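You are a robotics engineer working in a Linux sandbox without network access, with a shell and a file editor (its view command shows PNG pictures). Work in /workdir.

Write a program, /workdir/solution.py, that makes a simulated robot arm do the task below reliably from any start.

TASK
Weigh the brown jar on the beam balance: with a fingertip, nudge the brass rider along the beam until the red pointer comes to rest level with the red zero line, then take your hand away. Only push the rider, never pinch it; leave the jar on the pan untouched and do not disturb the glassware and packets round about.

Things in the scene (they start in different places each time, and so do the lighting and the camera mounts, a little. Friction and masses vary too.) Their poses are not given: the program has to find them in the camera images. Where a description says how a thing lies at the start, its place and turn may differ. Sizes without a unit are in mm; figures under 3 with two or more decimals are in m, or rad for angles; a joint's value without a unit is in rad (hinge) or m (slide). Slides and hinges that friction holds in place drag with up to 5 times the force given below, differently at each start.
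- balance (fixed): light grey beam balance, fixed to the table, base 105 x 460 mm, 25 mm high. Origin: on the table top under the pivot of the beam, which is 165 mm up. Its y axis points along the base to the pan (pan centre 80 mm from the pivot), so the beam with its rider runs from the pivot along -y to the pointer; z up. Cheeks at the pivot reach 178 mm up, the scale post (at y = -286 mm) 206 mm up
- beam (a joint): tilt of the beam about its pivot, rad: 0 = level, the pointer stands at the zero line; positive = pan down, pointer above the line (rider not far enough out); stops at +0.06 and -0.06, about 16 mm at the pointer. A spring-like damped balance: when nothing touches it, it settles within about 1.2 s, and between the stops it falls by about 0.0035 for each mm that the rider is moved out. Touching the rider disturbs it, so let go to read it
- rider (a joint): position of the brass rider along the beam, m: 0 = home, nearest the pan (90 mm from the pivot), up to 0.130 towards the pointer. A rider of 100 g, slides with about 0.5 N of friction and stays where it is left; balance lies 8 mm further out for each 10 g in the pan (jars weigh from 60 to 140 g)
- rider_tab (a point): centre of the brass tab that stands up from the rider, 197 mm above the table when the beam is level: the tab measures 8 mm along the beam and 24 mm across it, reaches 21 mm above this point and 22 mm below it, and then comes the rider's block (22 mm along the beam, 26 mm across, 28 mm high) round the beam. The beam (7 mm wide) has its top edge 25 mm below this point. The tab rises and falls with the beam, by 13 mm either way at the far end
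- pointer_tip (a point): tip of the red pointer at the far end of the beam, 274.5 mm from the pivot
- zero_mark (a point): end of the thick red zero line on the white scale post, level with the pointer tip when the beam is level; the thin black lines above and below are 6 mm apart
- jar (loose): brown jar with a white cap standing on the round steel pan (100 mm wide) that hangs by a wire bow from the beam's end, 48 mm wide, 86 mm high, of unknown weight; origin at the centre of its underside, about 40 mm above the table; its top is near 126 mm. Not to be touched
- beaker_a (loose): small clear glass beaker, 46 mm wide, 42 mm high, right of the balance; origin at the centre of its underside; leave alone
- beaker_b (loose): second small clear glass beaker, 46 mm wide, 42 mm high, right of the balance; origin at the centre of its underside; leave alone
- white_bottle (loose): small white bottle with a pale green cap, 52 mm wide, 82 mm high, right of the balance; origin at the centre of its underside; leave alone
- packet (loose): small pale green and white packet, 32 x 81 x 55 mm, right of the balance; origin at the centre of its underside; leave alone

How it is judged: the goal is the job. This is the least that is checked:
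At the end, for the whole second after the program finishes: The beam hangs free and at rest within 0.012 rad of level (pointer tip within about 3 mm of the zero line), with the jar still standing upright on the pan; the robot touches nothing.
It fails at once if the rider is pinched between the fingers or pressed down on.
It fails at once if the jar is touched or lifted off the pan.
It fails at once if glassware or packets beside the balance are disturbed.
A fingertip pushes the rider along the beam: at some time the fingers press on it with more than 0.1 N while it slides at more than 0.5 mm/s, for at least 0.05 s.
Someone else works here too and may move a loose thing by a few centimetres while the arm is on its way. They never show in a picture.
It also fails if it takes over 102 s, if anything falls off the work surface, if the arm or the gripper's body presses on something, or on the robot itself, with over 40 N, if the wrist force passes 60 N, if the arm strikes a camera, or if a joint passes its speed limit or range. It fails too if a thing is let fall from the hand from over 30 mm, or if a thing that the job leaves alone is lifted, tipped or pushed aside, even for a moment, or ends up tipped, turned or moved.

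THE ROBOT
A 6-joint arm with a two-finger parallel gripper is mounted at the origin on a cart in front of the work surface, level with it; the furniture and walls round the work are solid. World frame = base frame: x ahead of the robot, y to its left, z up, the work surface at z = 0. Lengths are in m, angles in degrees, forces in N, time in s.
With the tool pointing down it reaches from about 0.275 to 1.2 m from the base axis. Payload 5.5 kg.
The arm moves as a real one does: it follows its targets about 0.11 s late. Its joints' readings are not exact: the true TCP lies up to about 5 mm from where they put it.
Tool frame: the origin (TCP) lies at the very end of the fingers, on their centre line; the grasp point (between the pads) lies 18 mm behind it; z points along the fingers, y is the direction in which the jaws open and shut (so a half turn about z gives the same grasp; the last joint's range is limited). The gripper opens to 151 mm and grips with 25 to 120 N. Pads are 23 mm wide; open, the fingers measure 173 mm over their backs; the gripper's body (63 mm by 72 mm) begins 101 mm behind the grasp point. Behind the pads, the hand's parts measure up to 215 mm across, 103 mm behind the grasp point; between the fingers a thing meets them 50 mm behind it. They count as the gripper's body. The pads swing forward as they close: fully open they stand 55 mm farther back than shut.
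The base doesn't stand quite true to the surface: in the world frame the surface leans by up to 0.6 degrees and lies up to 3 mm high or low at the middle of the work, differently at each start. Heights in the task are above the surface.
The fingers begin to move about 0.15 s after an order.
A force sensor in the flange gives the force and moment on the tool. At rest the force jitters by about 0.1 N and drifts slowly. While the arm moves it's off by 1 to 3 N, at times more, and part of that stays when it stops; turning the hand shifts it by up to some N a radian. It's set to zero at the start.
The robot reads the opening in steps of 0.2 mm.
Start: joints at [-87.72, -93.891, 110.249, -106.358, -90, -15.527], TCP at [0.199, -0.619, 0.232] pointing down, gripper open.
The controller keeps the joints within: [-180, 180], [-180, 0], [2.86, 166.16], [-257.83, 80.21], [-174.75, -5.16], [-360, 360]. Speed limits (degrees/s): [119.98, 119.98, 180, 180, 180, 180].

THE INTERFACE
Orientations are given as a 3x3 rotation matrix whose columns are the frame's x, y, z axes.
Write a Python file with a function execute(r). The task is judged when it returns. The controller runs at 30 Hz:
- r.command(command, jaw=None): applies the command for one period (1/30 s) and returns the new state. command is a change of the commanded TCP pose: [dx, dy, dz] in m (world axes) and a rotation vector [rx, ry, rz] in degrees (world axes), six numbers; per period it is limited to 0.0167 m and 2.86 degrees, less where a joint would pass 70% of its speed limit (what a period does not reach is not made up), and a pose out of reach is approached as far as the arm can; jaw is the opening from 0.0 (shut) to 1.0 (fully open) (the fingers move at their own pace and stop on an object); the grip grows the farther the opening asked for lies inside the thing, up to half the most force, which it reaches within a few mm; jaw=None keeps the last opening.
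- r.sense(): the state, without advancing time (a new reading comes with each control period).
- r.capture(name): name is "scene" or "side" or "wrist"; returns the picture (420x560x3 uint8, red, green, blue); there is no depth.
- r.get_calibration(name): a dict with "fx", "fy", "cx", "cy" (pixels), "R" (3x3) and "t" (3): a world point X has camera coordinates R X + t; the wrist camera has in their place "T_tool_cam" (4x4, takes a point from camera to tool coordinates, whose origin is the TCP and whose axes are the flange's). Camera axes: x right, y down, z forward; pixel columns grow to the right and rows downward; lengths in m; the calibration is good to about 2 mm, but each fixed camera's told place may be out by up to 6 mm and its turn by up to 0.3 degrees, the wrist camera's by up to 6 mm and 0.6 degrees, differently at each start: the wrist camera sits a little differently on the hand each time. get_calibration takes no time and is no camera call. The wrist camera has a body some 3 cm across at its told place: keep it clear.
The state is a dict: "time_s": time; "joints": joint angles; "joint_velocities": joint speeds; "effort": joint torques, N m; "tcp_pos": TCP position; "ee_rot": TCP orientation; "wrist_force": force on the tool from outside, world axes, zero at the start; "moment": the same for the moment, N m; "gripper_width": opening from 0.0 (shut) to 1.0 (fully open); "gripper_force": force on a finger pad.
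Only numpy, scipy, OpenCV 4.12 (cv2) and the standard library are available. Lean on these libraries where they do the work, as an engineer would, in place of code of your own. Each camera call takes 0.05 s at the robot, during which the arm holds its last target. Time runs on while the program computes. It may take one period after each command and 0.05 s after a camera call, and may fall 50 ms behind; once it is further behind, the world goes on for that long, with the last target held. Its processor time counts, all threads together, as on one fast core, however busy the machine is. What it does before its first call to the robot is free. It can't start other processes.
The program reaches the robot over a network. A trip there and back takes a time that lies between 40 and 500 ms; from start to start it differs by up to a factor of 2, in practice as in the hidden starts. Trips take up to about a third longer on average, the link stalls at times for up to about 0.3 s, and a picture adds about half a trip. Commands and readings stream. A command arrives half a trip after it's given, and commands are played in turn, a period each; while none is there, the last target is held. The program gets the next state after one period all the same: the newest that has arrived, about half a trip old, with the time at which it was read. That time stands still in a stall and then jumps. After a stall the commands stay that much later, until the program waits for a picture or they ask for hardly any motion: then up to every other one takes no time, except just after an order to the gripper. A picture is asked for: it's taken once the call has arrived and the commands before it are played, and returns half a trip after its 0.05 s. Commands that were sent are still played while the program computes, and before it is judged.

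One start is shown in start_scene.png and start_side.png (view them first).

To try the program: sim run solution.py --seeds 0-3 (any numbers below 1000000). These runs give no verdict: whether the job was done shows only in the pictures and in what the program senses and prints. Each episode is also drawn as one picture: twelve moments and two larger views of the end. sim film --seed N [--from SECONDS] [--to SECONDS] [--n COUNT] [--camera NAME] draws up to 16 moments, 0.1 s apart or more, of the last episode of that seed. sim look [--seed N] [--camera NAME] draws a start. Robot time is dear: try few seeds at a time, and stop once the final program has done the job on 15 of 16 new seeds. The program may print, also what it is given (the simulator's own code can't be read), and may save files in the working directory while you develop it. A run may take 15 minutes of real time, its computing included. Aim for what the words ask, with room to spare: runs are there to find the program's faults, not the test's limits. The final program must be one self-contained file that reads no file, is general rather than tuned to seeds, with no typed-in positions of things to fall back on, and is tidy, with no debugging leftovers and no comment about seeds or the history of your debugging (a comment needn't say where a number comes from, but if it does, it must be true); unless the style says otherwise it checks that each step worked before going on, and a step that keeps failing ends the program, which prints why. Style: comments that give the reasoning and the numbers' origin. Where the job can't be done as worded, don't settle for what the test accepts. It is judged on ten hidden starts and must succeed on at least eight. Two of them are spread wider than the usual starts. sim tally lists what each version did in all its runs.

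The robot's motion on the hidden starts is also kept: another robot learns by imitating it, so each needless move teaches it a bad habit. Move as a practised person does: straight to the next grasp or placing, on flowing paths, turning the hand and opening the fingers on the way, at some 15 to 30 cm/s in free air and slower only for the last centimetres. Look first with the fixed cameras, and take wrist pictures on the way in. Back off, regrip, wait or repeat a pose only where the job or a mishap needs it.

View /workdir/start_scene.png

View /workdir/start_side.png

```bash
cd /workdir; ls -la; sim --help; sim run --help; sim look --help; sim film --help; nproc; python3 -c "import matplotlib; print(1)"
```

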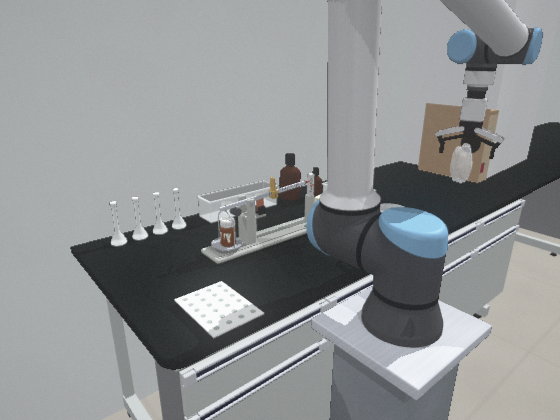

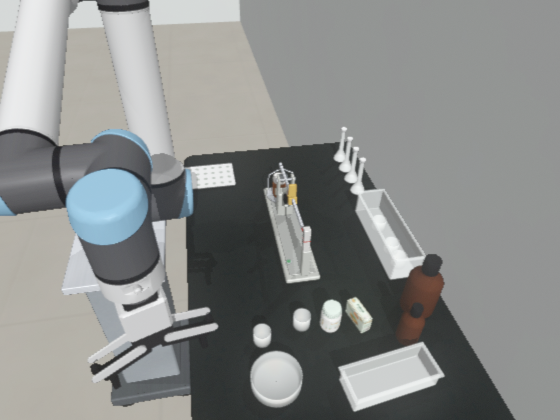

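```text
total 604
drwxr-xr-x  3 agent agent   4096 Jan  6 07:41 .
drwxr-xr-x 23 root  root    4096 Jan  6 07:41 ..
drwxr-xr-x  2 agent agent   4096 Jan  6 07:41 pics
-rw-r--r--  1 agent agent 345812 Jan  1  1970 start_scene.png
-rw-r--r--  1 agent agent 253988 Jan  1  1970 start_side.png
usage: sim [-h] {run,look,film,tally} ...

positional arguments:
  {run,look,film,tally}

options:
  -h, --help            show this help message and exit
usage: sim run [-h] [--seeds SEEDS] [--film] program

positional arguments:
  program

options:
  -h, --help     show this help message and exit
  --seeds SEEDS
  --film
usage: sim look [-h] [--seed SEED] [--camera CAMERA]

options:
  -h, --help       show this help message and exit
  --seed SEED
  --camera CAMERA
usage: sim film [-h] [--seed SEED] [--from START] [--to STOP] [--n N]
                [--camera CAMERA]

options:
  -h, --help       show this help message and exit
  --seed SEED
  --from START
  --to STOP
  --n N
  --camera CAMERA
4
Traceback (most recent call last):
  File "<string>", line 1, in <module>
    import matplotlib; print(1)
    ^^^^^^^^^^^^^^^^^
ModuleNotFoundError: No module named 'matplotlib'
```

```bash
cd /workdir; mkdir -p d; cat > probe.py <<'E'
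import numpy as np, cv2, pickle, time, os
def execute(r):
    s=r.sense(); print(s)
    out={'s':s}
    for n in ['scene','side','wrist']:
        out[n]=r.capture(n); out[n+'_c']=r.get_calibration(n); print(n,out[n+'_c'], r.sense()['time_s'])
    k=len(os.listdir('/workdir/d'))
    pickle.dump(out,open('/workdir/d/p%d.pkl'%k,'wb'))
E
sim run probe.py --seeds 0-1; ls d pics; for s in 2 3; do sim look --seed $s; done; sim look --seed 0 --camera wrist
```

```text
seed 0: ran (2.02 s)
  peaks (forces smoothed over 0.04 s; joint_speed as a share of its limit): {'wrist_N': 0.03, 'joint_speed': 0.0}
  printed:
    {'time_s': 0.0, 'joints': array([ -87.7200396 ,  -93.89069077,  110.24892193, -106.35809229,
            -90.00012685,  -15.52767308]), 'joint_velocities': array([ 0.08347456, -0.05579643, -0.23300468, -0.03822215, -0.21091844,
            0.0012609 ]), 'effort': array([-1.70685652e-01, -3.99121086e+01, -4.72553699e+01, -4.54483991e+00,
            1.02492214e-02,  6.23445306e-03]), 'tcp_pos': array([ 0.19877667, -0.61887281,  0.23200733]), 'ee_rot': array([[ 3.05822154e-01, -9.52088657e-01, -2.30869832e-06],
           [-9.52088657e-01, -3.05822154e-01,  2.33359297e-06],
           [-2.92783849e-06,  1.48442105e-06, -1.00000000e+00]]), 'wrist_force': array([0., 0., 0.]), 'moment': array([-6.06161435e-05, -8.52888504e-04,  5.15921126e-04]), 'gripper_force': 0.0, 'gripper_width': 0.9994827586206897}
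    scene {'fx': 406.68889960565247, 'fy': 406.68889960565247, 'cx': 280.63471861245057, 'cy': 210.672084401421, 'R': array([[-0.65439363, -0.75555137, -0.03018467],
           [-0.23848885,  0.2441106 , -0.93996441],
           [ 0.71755979, -0.60790801, -0.339935  ]]), 't': array([0.28775206, 0.26482747, 0.95729016])} 0.175
    side {'fx': 413.07079351127015, 'fy': 413.07079351127015, 'cx': 275.2133208768702, 'cy': 207.47922099432049, 'R': array([[ 0.96978389, -0.24309186, -0.02062876],
           [-0.16765236, -0.60261819, -0.78022049],
           [ 0.17723398,  0.76010372, -0.62516434]]), 't': array([-0.52118421,  0.16276368,  1.34886545])} 0.425
    wrist {'fx': 298.53365846574263, 'fy': 298.53365846574263, 'cx': 275.5858671518766, 'cy': 211.38770157001557, 'T_tool_cam': array([[ 6.76983749e-04, -9.34121306e-01, -3.56955078e-01,
             9.73600768e-02],
           [ 9.99999619e-01,  8.29311051e-04, -2.73686065e-04,
            -1.65143650e-02],
           [ 5.51682775e-04, -3.56954756e-01,  9.34121511e-01,
            -2.23352477e-01],
           [ 0.00000000e+00,  0.00000000e+00,  0.00000000e+00,
             1.00000000e+00]])} 0.65
seed 1: ran (1.87 s)
  peaks (forces smoothed over 0.04 s; joint_speed as a share of its limit): {'wrist_N': 0.05, 'joint_speed': 0.0}
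  printed:
    {'time_s': 0.0, 'joints': array([ -87.71980306,  -93.89047448,  110.24858038, -106.35832534,
            -90.00006283,  -15.5270341 ]), 'joint_velocities': array([-0.02751934,  0.04210382, -0.17443217, -0.0002308 ,  0.19225119,
            0.15500443]), 'effort': array([ 3.67552077e-01, -4.04109710e+01, -4.71558081e+01, -4.52433553e+00,
            5.34707529e-02,  1.45267983e-02]), 'tcp_pos': array([ 0.19877987, -0.61887713,  0.23200944]), 'ee_rot': array([[ 3.05815466e-01, -9.52090805e-01, -9.43293234e-07],
           [-9.52090805e-01, -3.05815466e-01, -3.87045794e-06],
           [ 3.39655375e-06,  2.08174671e-06, -1.00000000e+00]]), 'wrist_force': array([0., 0., 0.]), 'moment': array([0.00988546, 0.00658993, 0.00372495]), 'gripper_force': 0.0, 'gripper_width': 0.9994827586206897}
    scene {'fx': 406.68889960565247, 'fy': 406.68889960565247, 'cx': 280.63471861245057, 'cy': 210.672084401421, 'R': array([[-6.31076871e-01, -7.75720134e-01,  5.06795074e-04],
           [-2.66889150e-01,  2.16510614e-01, -9.39091761e-01],
           [ 7.28362660e-01, -5.92774348e-01, -3.43666128e-01]]), 't': array([0.32502763, 0.2756451 , 0.95178543])} 0.1417
    side {'fx': 413.07079351127015, 'fy': 413.07079351127015, 'cx': 275.2133208768702, 'cy': 207.47922099432049, 'R': array([[ 0.97449545, -0.22378336, -0.01672203],
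           [-0.15908445, -0.63635208, -0.75481665],
           [ 0.15827431,  0.7382256 , -0.65572266]]), 't': array([-0.52799596,  0.13267415,  1.36715801])} 0.3167
    wrist {'fx': 298.53365846574263, 'fy': 298.53365846574263, 'cx': 275.5858671518766, 'cy': 211.38770157001557, 'T_tool_cam': array([[ 6.76983749e-04, -9.34121306e-01, -3.56955078e-01,
             9.73596916e-02],
           [ 9.99999619e-01,  8.29311051e-04, -2.73686065e-04,
            -1.65136689e-02],
           [ 5.51682775e-04, -3.56954756e-01,  9.34121511e-01,
            -2.23349745e-01],
           [ 0.00000000e+00,  0.00000000e+00,  0.00000000e+00,
             1.00000000e+00]])} 0.5167
2 run
d:
p0.pkl
p1.pkl

pics:
picture: /workdir/pics/look_1.png
picture: /workdir/pics/look_2.png
picture: /workdir/pics/look_3.png
```

View /workdir/pics/look_1.png

```bash
cd /workdir; for s in 0 1 2 3 4 5 6 7 8 9 10 11; do sim look --seed $s --camera side; sim look --seed $s --camera scene; done >/dev/null; ls pics; python3 -c "
import pickle,cv2,numpy as np
rows=[]
for k in range(2):
    p=pickle.load(open(f'd/p{k}.pkl','rb'))
    a=cv2.resize(p['side'][130:330,200:400],None,fx=4,fy=4,interpolation=cv2.INTER_CUBIC)
    b=cv2.resize(p['scene'][120:320,170:370],None,fx=4,fy=4,interpolation=cv2.INTER_CUBIC)
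    rows.append(np.hstack([a,b]))
    for n in ['scene','side']: c=p[n+'_c']; print(-c['R'].T@c['t'])
cv2.imwrite('v.png',np.vstack(rows)[...,::-1])
print(cv2.imread('pics/look_4.png').shape)
"
```

View /workdir/v.png

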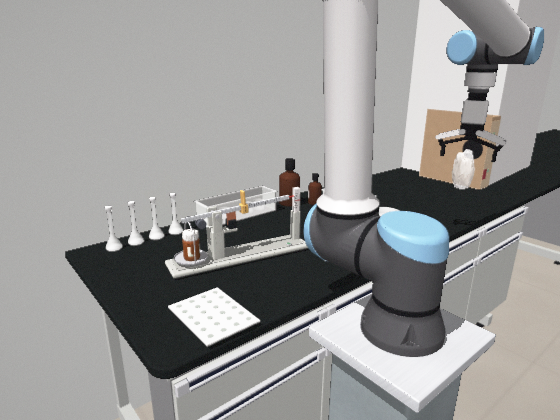

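```text
look_1.png
look_10.png
look_11.png
look_12.png
look_13.png
look_14.png
look_15.png
look_16.png
look_17.png
look_18.png
look_19.png
look_2.png
look_20.png
look_21.png
look_22.png
look_23.png
look_24.png
look_25.png
look_26.png
look_27.png
look_3.png
look_4.png
look_5.png
look_6.png
look_7.png
look_8.png
look_9.png
[-0.43545142  0.73470862  0.58303053]
[ 0.29365897 -1.05388893  0.95950275]
[-0.41456086  0.75664437  0.58578774]
[ 0.31925007 -1.04300028  0.98779198]
(420, 560, 3)
```

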